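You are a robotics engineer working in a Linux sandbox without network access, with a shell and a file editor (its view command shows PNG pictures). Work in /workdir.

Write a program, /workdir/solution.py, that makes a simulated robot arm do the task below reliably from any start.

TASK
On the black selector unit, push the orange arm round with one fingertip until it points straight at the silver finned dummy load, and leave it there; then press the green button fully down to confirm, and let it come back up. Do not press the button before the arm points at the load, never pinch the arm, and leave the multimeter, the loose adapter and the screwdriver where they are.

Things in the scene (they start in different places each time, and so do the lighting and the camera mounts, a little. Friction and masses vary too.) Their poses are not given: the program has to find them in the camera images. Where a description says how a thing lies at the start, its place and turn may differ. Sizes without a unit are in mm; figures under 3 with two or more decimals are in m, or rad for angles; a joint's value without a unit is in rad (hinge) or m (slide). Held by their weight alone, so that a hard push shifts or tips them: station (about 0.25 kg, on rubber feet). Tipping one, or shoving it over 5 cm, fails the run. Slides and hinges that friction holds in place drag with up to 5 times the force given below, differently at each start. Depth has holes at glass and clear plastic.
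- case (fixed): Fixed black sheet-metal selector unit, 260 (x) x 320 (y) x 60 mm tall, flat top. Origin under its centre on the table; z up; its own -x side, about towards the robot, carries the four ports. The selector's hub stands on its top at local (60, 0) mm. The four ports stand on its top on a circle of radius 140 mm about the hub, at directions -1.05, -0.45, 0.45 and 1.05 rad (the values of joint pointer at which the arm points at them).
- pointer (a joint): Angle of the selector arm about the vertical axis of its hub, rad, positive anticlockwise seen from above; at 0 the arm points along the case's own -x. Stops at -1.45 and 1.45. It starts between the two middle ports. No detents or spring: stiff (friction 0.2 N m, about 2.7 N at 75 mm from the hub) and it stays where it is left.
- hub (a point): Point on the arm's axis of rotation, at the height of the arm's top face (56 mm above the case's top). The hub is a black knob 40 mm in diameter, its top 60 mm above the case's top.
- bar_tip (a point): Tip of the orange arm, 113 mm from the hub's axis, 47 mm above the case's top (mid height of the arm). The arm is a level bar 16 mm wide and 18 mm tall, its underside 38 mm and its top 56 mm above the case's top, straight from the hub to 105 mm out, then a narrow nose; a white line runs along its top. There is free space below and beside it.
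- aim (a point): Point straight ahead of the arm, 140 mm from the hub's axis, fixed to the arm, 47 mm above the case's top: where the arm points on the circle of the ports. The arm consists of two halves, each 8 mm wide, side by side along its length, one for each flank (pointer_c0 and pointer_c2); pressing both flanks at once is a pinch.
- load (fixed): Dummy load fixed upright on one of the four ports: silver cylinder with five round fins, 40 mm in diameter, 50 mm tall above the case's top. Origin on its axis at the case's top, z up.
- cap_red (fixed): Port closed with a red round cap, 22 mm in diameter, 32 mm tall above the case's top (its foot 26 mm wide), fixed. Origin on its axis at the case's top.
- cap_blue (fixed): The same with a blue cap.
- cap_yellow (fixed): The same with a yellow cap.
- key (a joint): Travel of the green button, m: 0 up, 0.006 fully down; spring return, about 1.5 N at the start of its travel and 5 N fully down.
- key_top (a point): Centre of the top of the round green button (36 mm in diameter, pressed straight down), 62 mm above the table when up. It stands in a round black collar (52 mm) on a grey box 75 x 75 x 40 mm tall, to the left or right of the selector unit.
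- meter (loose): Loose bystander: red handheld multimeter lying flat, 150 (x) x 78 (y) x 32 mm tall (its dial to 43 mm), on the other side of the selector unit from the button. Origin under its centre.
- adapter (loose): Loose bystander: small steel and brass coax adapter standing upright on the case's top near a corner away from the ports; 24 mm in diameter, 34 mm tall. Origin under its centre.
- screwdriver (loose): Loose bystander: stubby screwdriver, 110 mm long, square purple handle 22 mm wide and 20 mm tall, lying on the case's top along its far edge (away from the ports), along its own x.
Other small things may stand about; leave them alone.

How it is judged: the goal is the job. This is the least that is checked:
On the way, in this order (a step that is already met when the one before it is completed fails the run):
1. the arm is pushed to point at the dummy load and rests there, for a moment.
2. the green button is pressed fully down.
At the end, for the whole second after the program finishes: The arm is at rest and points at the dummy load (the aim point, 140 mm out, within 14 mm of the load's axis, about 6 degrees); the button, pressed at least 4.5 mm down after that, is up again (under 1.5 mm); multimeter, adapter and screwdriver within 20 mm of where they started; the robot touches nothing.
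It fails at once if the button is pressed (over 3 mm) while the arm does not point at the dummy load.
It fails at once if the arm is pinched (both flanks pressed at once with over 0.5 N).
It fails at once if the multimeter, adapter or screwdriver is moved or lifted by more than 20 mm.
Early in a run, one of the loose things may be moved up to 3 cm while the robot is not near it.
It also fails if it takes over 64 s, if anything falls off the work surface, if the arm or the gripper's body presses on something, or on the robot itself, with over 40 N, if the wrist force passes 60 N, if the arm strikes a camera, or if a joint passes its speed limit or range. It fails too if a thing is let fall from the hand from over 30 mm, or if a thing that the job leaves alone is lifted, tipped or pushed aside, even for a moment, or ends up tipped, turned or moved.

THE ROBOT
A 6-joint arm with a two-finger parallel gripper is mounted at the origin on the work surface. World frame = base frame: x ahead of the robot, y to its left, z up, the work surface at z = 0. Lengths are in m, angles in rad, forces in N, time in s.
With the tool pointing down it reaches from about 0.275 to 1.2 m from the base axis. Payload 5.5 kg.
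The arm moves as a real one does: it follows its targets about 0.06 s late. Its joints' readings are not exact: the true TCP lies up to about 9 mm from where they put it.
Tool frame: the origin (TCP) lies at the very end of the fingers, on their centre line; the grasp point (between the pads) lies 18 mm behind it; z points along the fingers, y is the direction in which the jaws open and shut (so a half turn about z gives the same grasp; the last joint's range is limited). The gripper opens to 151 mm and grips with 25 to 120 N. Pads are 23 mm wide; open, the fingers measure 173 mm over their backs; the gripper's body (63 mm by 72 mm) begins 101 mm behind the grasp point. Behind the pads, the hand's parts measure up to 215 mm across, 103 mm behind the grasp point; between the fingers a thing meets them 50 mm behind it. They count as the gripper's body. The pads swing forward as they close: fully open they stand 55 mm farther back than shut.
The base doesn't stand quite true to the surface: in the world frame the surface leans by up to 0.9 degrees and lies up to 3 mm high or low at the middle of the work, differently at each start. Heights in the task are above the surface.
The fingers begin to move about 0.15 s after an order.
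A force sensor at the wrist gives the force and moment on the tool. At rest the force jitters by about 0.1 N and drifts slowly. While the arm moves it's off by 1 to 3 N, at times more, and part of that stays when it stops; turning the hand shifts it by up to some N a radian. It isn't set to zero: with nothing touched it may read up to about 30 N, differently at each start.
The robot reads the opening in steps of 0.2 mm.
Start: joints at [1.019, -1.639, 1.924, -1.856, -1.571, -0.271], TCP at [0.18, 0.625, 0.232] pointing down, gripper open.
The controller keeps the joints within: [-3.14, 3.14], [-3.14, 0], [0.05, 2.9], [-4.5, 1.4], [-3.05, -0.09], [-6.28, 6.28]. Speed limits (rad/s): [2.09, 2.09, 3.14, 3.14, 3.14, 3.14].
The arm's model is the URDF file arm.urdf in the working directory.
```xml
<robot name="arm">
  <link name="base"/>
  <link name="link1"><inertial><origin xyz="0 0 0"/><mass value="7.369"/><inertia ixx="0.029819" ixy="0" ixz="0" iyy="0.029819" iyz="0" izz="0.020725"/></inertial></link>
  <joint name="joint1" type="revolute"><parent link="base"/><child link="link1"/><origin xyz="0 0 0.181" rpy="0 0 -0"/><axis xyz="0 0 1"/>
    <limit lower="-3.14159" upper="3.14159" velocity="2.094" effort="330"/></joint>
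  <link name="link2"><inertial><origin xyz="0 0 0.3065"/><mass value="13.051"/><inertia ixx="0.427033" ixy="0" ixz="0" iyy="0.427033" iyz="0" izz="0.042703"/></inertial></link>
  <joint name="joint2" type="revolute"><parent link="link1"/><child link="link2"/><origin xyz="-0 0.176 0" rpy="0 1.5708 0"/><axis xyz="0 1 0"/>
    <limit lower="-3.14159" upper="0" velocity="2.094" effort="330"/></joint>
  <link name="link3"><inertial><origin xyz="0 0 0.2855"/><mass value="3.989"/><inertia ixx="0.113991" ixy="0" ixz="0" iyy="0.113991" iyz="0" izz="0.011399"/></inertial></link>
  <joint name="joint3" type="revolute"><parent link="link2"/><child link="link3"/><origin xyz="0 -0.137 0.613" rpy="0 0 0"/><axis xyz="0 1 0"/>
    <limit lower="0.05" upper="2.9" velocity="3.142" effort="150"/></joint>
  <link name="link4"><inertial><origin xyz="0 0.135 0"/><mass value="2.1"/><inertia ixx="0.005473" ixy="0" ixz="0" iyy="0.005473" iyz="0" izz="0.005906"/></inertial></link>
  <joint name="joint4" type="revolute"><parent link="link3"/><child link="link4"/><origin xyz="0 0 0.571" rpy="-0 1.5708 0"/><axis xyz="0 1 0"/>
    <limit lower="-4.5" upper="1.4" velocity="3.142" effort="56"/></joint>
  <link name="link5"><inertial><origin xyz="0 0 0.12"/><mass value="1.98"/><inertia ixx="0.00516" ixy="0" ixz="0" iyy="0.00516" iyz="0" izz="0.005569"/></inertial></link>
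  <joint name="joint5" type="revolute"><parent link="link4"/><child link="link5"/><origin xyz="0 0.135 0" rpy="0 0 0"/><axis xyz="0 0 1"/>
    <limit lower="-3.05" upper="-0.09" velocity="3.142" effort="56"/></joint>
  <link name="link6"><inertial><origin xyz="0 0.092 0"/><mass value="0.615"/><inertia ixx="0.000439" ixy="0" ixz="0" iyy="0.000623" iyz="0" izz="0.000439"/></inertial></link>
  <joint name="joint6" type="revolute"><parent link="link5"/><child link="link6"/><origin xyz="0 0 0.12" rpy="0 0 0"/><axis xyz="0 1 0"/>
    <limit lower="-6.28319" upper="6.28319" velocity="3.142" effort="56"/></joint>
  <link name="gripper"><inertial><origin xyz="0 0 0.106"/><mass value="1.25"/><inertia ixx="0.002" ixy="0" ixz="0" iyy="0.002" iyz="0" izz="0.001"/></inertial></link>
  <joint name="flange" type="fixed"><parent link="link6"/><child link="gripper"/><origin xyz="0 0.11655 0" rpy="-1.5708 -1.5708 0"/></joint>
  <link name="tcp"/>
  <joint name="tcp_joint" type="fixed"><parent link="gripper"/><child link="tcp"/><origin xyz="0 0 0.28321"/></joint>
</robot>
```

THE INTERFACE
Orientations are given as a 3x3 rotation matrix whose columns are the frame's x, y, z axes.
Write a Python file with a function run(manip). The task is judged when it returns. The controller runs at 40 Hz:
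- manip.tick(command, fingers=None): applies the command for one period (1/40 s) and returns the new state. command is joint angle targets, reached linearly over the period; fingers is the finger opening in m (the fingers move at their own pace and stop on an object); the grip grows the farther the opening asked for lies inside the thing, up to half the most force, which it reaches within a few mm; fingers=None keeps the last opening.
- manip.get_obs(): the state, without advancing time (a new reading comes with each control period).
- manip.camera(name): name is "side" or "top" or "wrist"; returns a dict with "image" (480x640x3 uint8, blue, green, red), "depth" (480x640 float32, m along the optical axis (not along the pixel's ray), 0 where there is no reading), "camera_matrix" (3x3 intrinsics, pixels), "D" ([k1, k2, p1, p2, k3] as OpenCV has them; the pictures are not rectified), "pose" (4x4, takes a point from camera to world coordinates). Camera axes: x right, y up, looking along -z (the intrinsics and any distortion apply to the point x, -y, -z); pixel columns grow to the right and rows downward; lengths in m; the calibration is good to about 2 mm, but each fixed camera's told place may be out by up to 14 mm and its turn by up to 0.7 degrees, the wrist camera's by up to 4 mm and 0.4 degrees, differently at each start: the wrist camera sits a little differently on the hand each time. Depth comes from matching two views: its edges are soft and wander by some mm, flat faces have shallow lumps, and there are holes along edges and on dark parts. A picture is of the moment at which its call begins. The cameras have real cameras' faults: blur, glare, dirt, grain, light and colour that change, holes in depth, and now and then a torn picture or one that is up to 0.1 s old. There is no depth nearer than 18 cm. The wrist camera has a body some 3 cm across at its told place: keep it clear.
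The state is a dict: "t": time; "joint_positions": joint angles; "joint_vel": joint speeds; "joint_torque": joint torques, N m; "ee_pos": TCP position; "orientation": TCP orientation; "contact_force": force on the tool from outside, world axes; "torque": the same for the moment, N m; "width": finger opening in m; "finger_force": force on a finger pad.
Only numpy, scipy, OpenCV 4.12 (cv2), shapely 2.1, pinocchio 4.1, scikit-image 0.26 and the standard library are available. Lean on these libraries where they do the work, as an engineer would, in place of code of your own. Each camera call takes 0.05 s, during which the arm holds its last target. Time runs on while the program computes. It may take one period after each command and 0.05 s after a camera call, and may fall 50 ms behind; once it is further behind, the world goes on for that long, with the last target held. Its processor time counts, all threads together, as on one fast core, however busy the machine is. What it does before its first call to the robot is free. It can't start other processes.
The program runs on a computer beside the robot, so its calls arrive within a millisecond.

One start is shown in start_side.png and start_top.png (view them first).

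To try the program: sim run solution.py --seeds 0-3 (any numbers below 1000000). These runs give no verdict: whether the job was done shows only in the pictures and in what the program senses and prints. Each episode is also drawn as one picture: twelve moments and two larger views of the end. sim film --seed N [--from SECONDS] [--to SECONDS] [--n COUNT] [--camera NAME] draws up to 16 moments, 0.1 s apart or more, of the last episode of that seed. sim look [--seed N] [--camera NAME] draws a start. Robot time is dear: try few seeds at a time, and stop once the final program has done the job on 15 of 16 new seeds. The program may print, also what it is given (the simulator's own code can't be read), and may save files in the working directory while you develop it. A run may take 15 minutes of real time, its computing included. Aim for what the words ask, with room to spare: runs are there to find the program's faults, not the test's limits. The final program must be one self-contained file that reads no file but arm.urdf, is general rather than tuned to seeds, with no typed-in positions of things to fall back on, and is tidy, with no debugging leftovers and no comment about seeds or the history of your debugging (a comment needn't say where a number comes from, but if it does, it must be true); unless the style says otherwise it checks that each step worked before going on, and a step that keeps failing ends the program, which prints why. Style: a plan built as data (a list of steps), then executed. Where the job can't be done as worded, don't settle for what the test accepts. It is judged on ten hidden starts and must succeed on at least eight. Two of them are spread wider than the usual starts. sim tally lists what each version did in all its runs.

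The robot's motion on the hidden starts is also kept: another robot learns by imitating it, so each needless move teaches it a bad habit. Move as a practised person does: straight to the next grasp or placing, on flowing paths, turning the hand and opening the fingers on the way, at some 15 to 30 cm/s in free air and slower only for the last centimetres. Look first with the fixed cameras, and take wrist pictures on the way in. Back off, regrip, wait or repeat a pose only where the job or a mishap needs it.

View /workdir/start_side.png

View /workdir/start_top.png

```bash
cd /workdir; ls -la; sim --help; sim run --help; sim look --help; nproc; python3 -V
```

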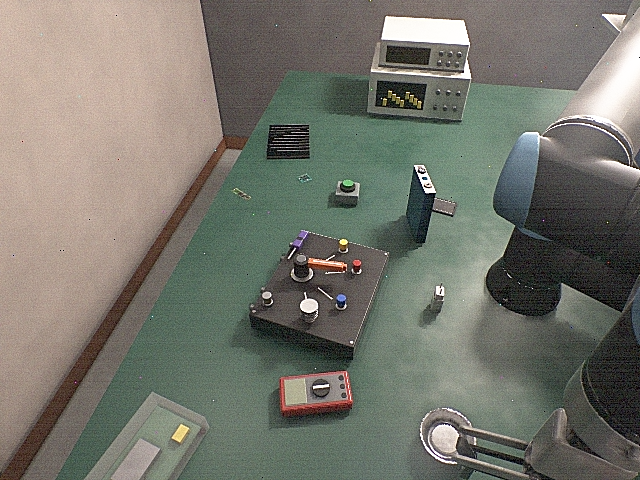

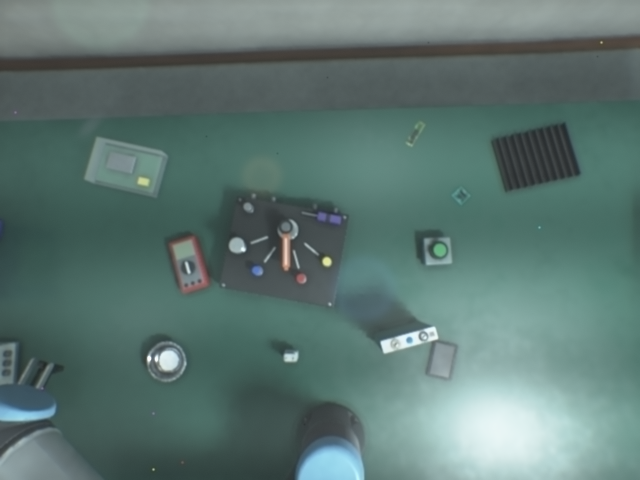

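```text
total 928
drwxr-xr-x  3 agent agent   4096 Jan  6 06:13 .
drwxr-xr-x 23 root  root    4096 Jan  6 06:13 ..
-rw-r--r--  1 agent agent   2863 Jan  1  1970 arm.urdf
drwxr-xr-x  2 agent agent   4096 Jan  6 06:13 pics
-rw-r--r--  1 agent agent 664061 Jan  1  1970 start_side.png
-rw-r--r--  1 agent agent 264456 Jan  1  1970 start_top.png
usage: sim [-h] {run,look,film,tally} ...

positional arguments:
  {run,look,film,tally}

options:
  -h, --help            show this help message and exit
usage: sim run [-h] [--seeds SEEDS] [--film] program

positional arguments:
  program

options:
  -h, --help     show this help message and exit
  --seeds SEEDS
  --film
usage: sim look [-h] [--seed SEED] [--camera CAMERA]

options:
  -h, --help       show this help message and exit
  --seed SEED
  --camera CAMERA
4
Python 3.13.15
```

```bash
cd /workdir; for s in 1 2 3 4 5 6; do sim look --seed $s --camera top; done; sim look --seed 1 --camera wrist; sim look --seed 1; ls pics; sim film --help
```

```bash
cd /workdir; mkdir -p data; cat > grab.py <<'E'
import numpy as np, pickle, time, os
def run(manip):
    o=manip.get_obs()
    d={n:manip.camera(n) for n in ("top","side","wrist")}
    d['obs']=o
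    k=len(os.listdir('data'))
    pickle.dump(d,open(f'data/start_{k}.pkl','wb'))
    np.set_printoptions(precision=4,suppress=True)
    print(o)
    for n in ("top","side","wrist"):
        print(n,d[n]['pose'],d[n]['camera_matrix'],d[n]['D'])
E
time sim run grab.py --seeds 0; ls data
```

```text
picture: /workdir/pics/look_1.png
picture: /workdir/pics/look_2.png
picture: /workdir/pics/look_3.png
picture: /workdir/pics/look_4.png
picture: /workdir/pics/look_5.png
picture: /workdir/pics/look_6.png
picture: /workdir/pics/look_7.png
picture: /workdir/pics/look_8.png
look_1.png
look_2.png
look_3.png
look_4.png
look_5.png
look_6.png
look_7.png
look_8.png
usage: sim film [-h] [--seed SEED] [--from START] [--to STOP] [--n N]
                [--camera CAMERA]

options:
  -h, --help       show this help message and exit
  --seed SEED
  --from START
  --to STOP
  --n N
  --camera CAMERA
```

```text
seed 0: ran (1.5 s, 0.05 s of it while the program computed)
  peaks (forces smoothed over 0.04 s; joint_speed as a share of its limit): {'wrist_N': 0.09, 'joint_speed': 0.0}
  printed:
    {'t': 0.0, 'joint_positions': array([ 1.019 , -1.6387,  1.9242, -1.8563, -1.5708, -0.271 ]), 'joint_vel': array([ 0.0012, -0.0007, -0.0024, -0.0008, -0.002 , -0.0001]), 'joint_torque': array([  0.0503, -40.7832, -46.9639,  -4.4864,  -0.0024,   0.0058]), 'ee_pos': array([0.1801, 0.6246, 0.232 ]), 'orientation': array([[ 0.2771,  0.9608,  0.    ],
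           [ 0.9608, -0.2771, -0.    ],
           [-0.    ,  0.    , -1.    ]]), 'contact_force': array([ 2.3871,  4.2234, -7.0509]), 'torque': array([ 0.1091, -0.1417, -0.0474]), 'finger_force': 0.0, 'width': 0.150822}
    top [[-0.013   0.9919 -0.1265  0.4139]
     [-0.9999 -0.0138 -0.0053 -0.0144]
     [-0.007   0.1264  0.9919  1.2311]
     [ 0.      0.      0.      1.    ]] [[426.5867   0.     319.5   ]
     [  0.     426.5867 239.5   ]
     [  0.       0.       1.    ]] [-0.05  0.06  0.    0.    0.  ]
    side [[-0.9765  0.1617 -0.1426  0.3905]
     [-0.2148 -0.6728  0.7079  0.8043]
     [ 0.0186  0.7219  0.6917  0.8766]
     [ 0.      0.      0.      1.    ]] [[432.1133   0.     324.1533]
     [  0.     431.5667 239.7867]
     [  0.       0.       1.    ]] [-0.0562  0.0644  0.0006  0.0008 -0.0208]
    wrist [[ 0.9609  0.2636  0.0848  0.1925]
     [-0.2769  0.9152  0.2926  0.7063]
     [-0.0005 -0.3047  0.9525  0.4551]
     [ 0.      0.      0.      1.    ]] [[422.9333   0.     319.1   ]
     [  0.     422.9333 233.3667]
     [  0.       0.       1.    ]] [0.0232 0.     0.     0.     0.    ]
1 run
start_0.pkl

real	0m24.075s
user	0m0.052s
sys	0m0.013s
```

```bash
cd /workdir; python3 -c "
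import cv2,numpy as np
ims=[cv2.imread(f'pics/look_{i}.png') for i in range(1,9)]
print([i.shape for i in ims])
cv2.imwrite('m.png',np.vstack([np.hstack(ims[0:3]),np.hstack(ims[3:6])]))
"; ls pics
```

View /workdir/m.png

View /workdir/pics/look_7.png

```text
[(480, 640, 3), (480, 640, 3), (480, 640, 3), (480, 640, 3), (480, 640, 3), (480, 640, 3), (480, 640, 3), (480, 640, 3)]
look_1.png
look_2.png
look_3.png
look_4.png
look_5.png
look_6.png
look_7.png
look_8.png
```

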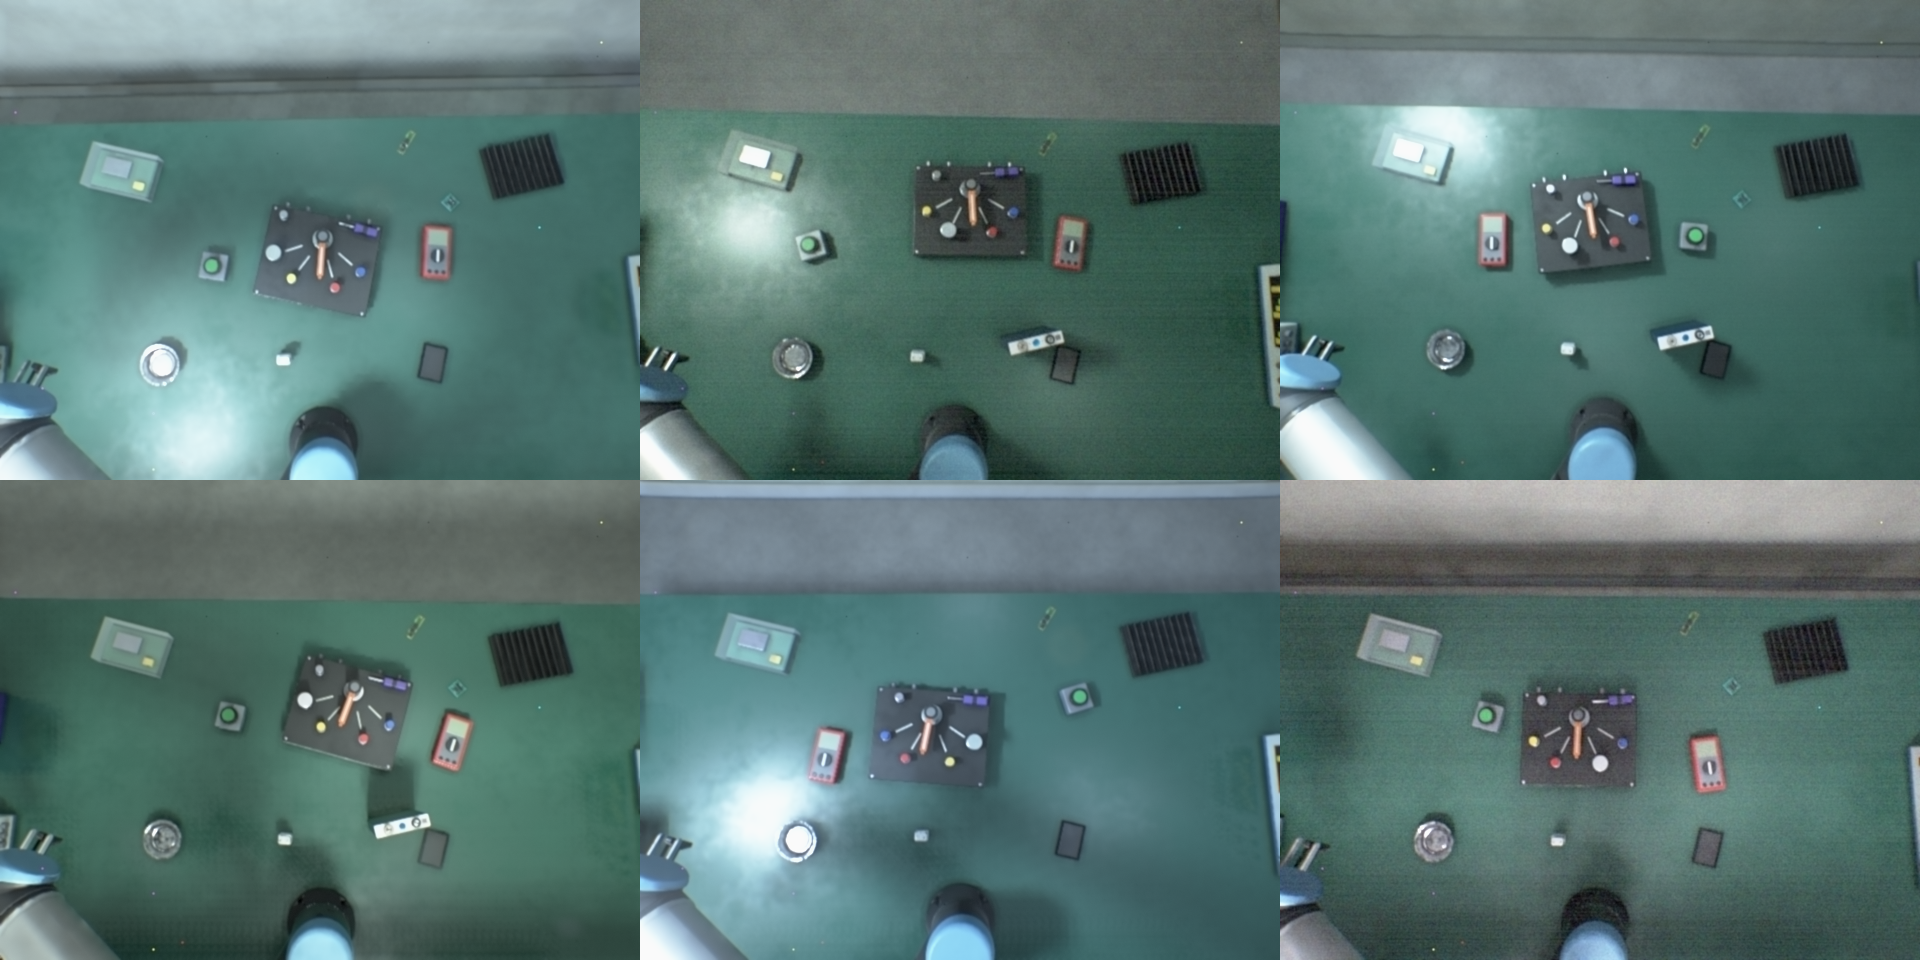

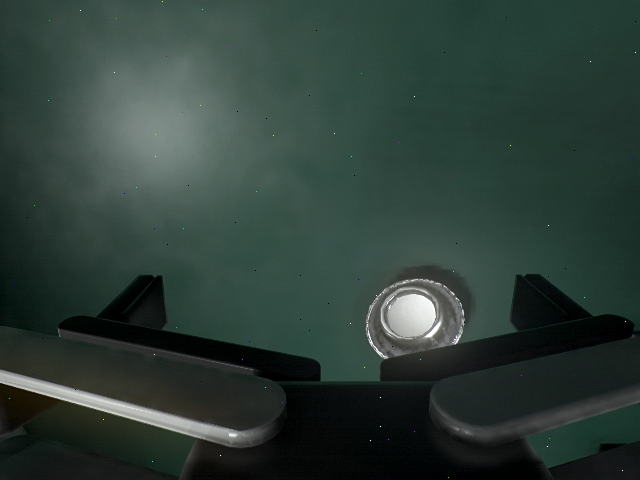

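```bash
cd /workdir; cat > vis.py <<'E'
import numpy as np, cv2, pickle, sys
def cloud(c):
    v,u=np.mgrid[:480,:640]
    n=cv2.undistortPoints(np.c_[u.ravel(),v.ravel()].astype(np.float32)[:,None],c['camera_matrix'],np.array(c['D'],float)).reshape(480,640,2)
    d=c['depth']
    p=np.dstack([n[...,0]*d,-n[...,1]*d,-d])
    P=p@c['pose'][:3,:3].T+c['pose'][:3,3]
    P[d==0]=np.nan
    return P
def hm(c,lo=-.01,hi=.15):
    z=cloud(c)[...,2]
    im=cv2.applyColorMap(np.clip((np.nan_to_num(z)-lo)/(hi-lo)*255,0,255).astype(np.uint8),cv2.COLORMAP_TURBO)
    im[np.isnan(z)]=0
    return im
if __name__=='__main__':
    d=pickle.load(open(sys.argv[1],'rb'))
    rows=[]
    for n,(y,x) in (('top',(160,200)),('side',(150,210))):
        c=d[n]
        rows.append(np.hstack([cv2.resize(i[y:y+210,x:x+280],None,fx=3,fy=3,interpolation=cv2.INTER_CUBIC) for i in (c['image'],hm(c))]))
    cv2.imwrite('m.png',np.vstack(rows))
    P=cloud(d['top']); print(P[340,410],P[250,440],P[245,236],P[250,286],P[228,286])
E
python3 vis.py data/start_0.pkl
```

View /workdir/m.png

```text
[ 0.28027058 -0.26061673 -0.0010244 ] [ 0.53548002 -0.35798665 -0.0019468 ] [0.55764415 0.23483897 0.00419259] [nan nan nan] [0.59612923 0.0842074  0.06409224]
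```

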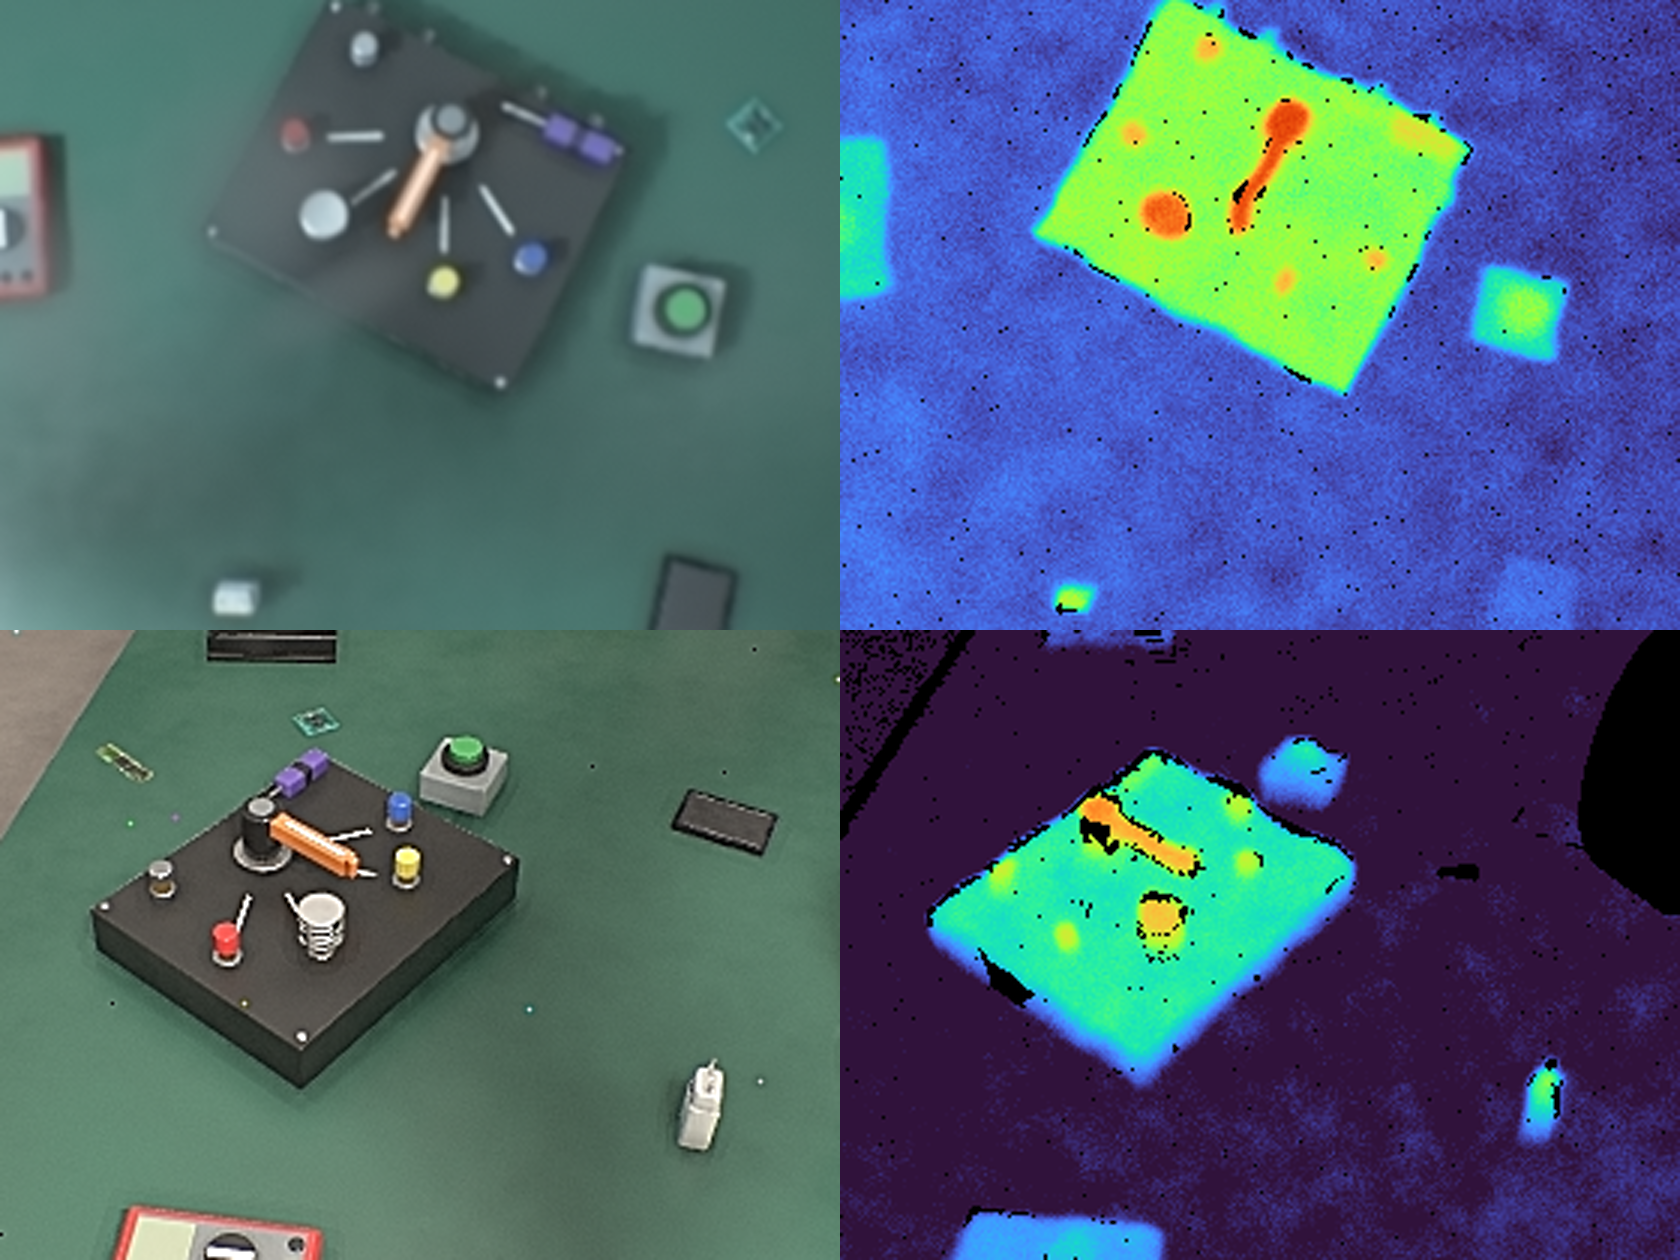

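```bash
cd /workdir; cat > explore.py <<'E'
import numpy as np, cv2, pickle, os, pinocchio as pin
model=pin.buildModelFromUrdf('arm.urdf'); data=model.createData(); F=model.getFrameId('tcp')
def rot(y): c,s=np.cos(y),np.sin(y); return np.array([[c,s,0],[s,-c,0],[0,0,-1.]])
def ik(q,p,y):
    q=q.copy();R=rot(y)
    for _ in range(10):
        J=pin.computeFrameJacobian(model,data,q,F,pin.LOCAL_WORLD_ALIGNED); pin.framesForwardKinematics(model,data,q); M=data.oMf[F]
        e=np.r_[p-M.translation,pin.log3(R@M.rotation.T)]
        if np.abs(e).max()<1e-6:break
        q+=np.linalg.solve(J,e)
    return q
def cloud(c):
    v,u=np.mgrid[:480,:640]
    n=cv2.undistortPoints(np.c_[u.ravel(),v.ravel()].astype(np.float32)[:,None],c['camera_matrix'],np.array(c['D'],float)).reshape(480,640,2)
    d=c['depth']
    p=np.dstack([n[...,0]*d,-n[...,1]*d,-d])
    P=p@c['pose'][:3,:3].T+c['pose'][:3,3]
    P[d==0]=np.nan
    return P
def run(manip):
    o=manip.get_obs(); d={n:manip.camera(n) for n in ("top","side")}
    P=cloud(d['top']); m=((P[...,2]>.04)&(P[...,2]<.15)).astype(np.uint8)
    n,l,st,_=cv2.connectedComponentsWithStats(m); k=1+np.argmax(st[1:,4])
    (cx,cy),(w,h),a=cv2.minAreaRect((P[l==k][:,:2]*1000).astype(np.float32)); a=np.radians(a)+(np.pi/2 if w>h else 0); a=(a+np.pi/2)%np.pi-np.pi/2
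    print(cx,cy,w,h,a)
    e=np.array([np.cos(a),np.sin(a)]); hub=np.array([cx,cy])/1000+.06*e
    S=dict(q=o['joint_positions'].copy(),x=np.r_[o['ee_pos'],np.arctan2(o['orientation'][1,0],o['orientation'][0,0])])
    def go(x,T,name):
        x=np.array(x);N=int(T*40)
        for i in range(1,N+1):
            s=i/N;s=s**3*(10-15*s+6*s*s);y=S['x']+(x-S['x'])*s
            S['q']=ik(S['q'],y[:3],y[3]);manip.tick(S['q'],0.)
        S['x']=x
        for i in range(8):o=manip.tick(S['q'])
        d[name]=manip.camera('wrist');d[name]['obs']=o;print(name,o['ee_pos']-x[:3],o['width'],o['contact_force'])
    p=hub-.08*e+.035*np.array([-e[1],e[0]])
    go([*p,.2,a],3,'w0'); go([*p,.14,a],1,'w1'); d['top1']=manip.camera('top'); d['side1']=manip.camera('side')
    go([*p,.2,a+np.pi],3,'w2'); go([*p,.14,a+np.pi],1,'w3'); d['top2']=manip.camera('top'); d['side2']=manip.camera('side')
    k=len(os.listdir('data'));pickle.dump(d,open(f'data/ex_{k}.pkl','wb'))
E
sim run explore.py --seeds 1; ls data pics
python3 -c "
from vis import *
d=pickle.load(open('data/ex_1.pkl','rb'))
cv2.imwrite('m.png',np.vstack([np.hstack([d[k]['image'],hm(d[k],0.03,.2),d[j]['image']]) for k,j in (('w0','top1'),('w1','side1'),('w2','top2'),('w3','side2'))]))"
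```

View /workdir/m.png

```text
seed 1: ran (10.6 s)
  peaks (forces smoothed over 0.04 s; joint_speed as a share of its limit): {'wrist_N': 0.8, 'joint_speed': 0.62}
  printed:
    496.34686279296875 22.286453247070312 322.7822570800781 264.40570068359375 -0.22009082301909189
    w0 [ 2.74025869e-06 -2.92955154e-06 -4.28966955e-06] 0.0 [-0.11687011 -3.80423357 -1.66111562]
    w1 [-3.31381554e-06  2.39987604e-06 -1.21850258e-05] 0.0 [-0.3147185  -3.89074846 -2.08894045]
    w2 [ 5.68161650e-07 -1.89034031e-06 -2.38650399e-07] -0.0 [ 1.06791051 -3.33084545 -1.78992654]
    w3 [-3.63230273e-06  4.16335479e-07 -1.25512120e-05] -0.0 [ 0.80549658 -3.43345304 -1.79286604]
seed 1 drawn, picture: /workdir/pics/film_2_1.png
1 run
data:
ex_1.pkl
start_0.pkl

pics:
film_2_1.png
look_1.png
look_2.png
look_3.png
look_4.png
look_5.png
look_6.png
look_7.png
look_8.png
```

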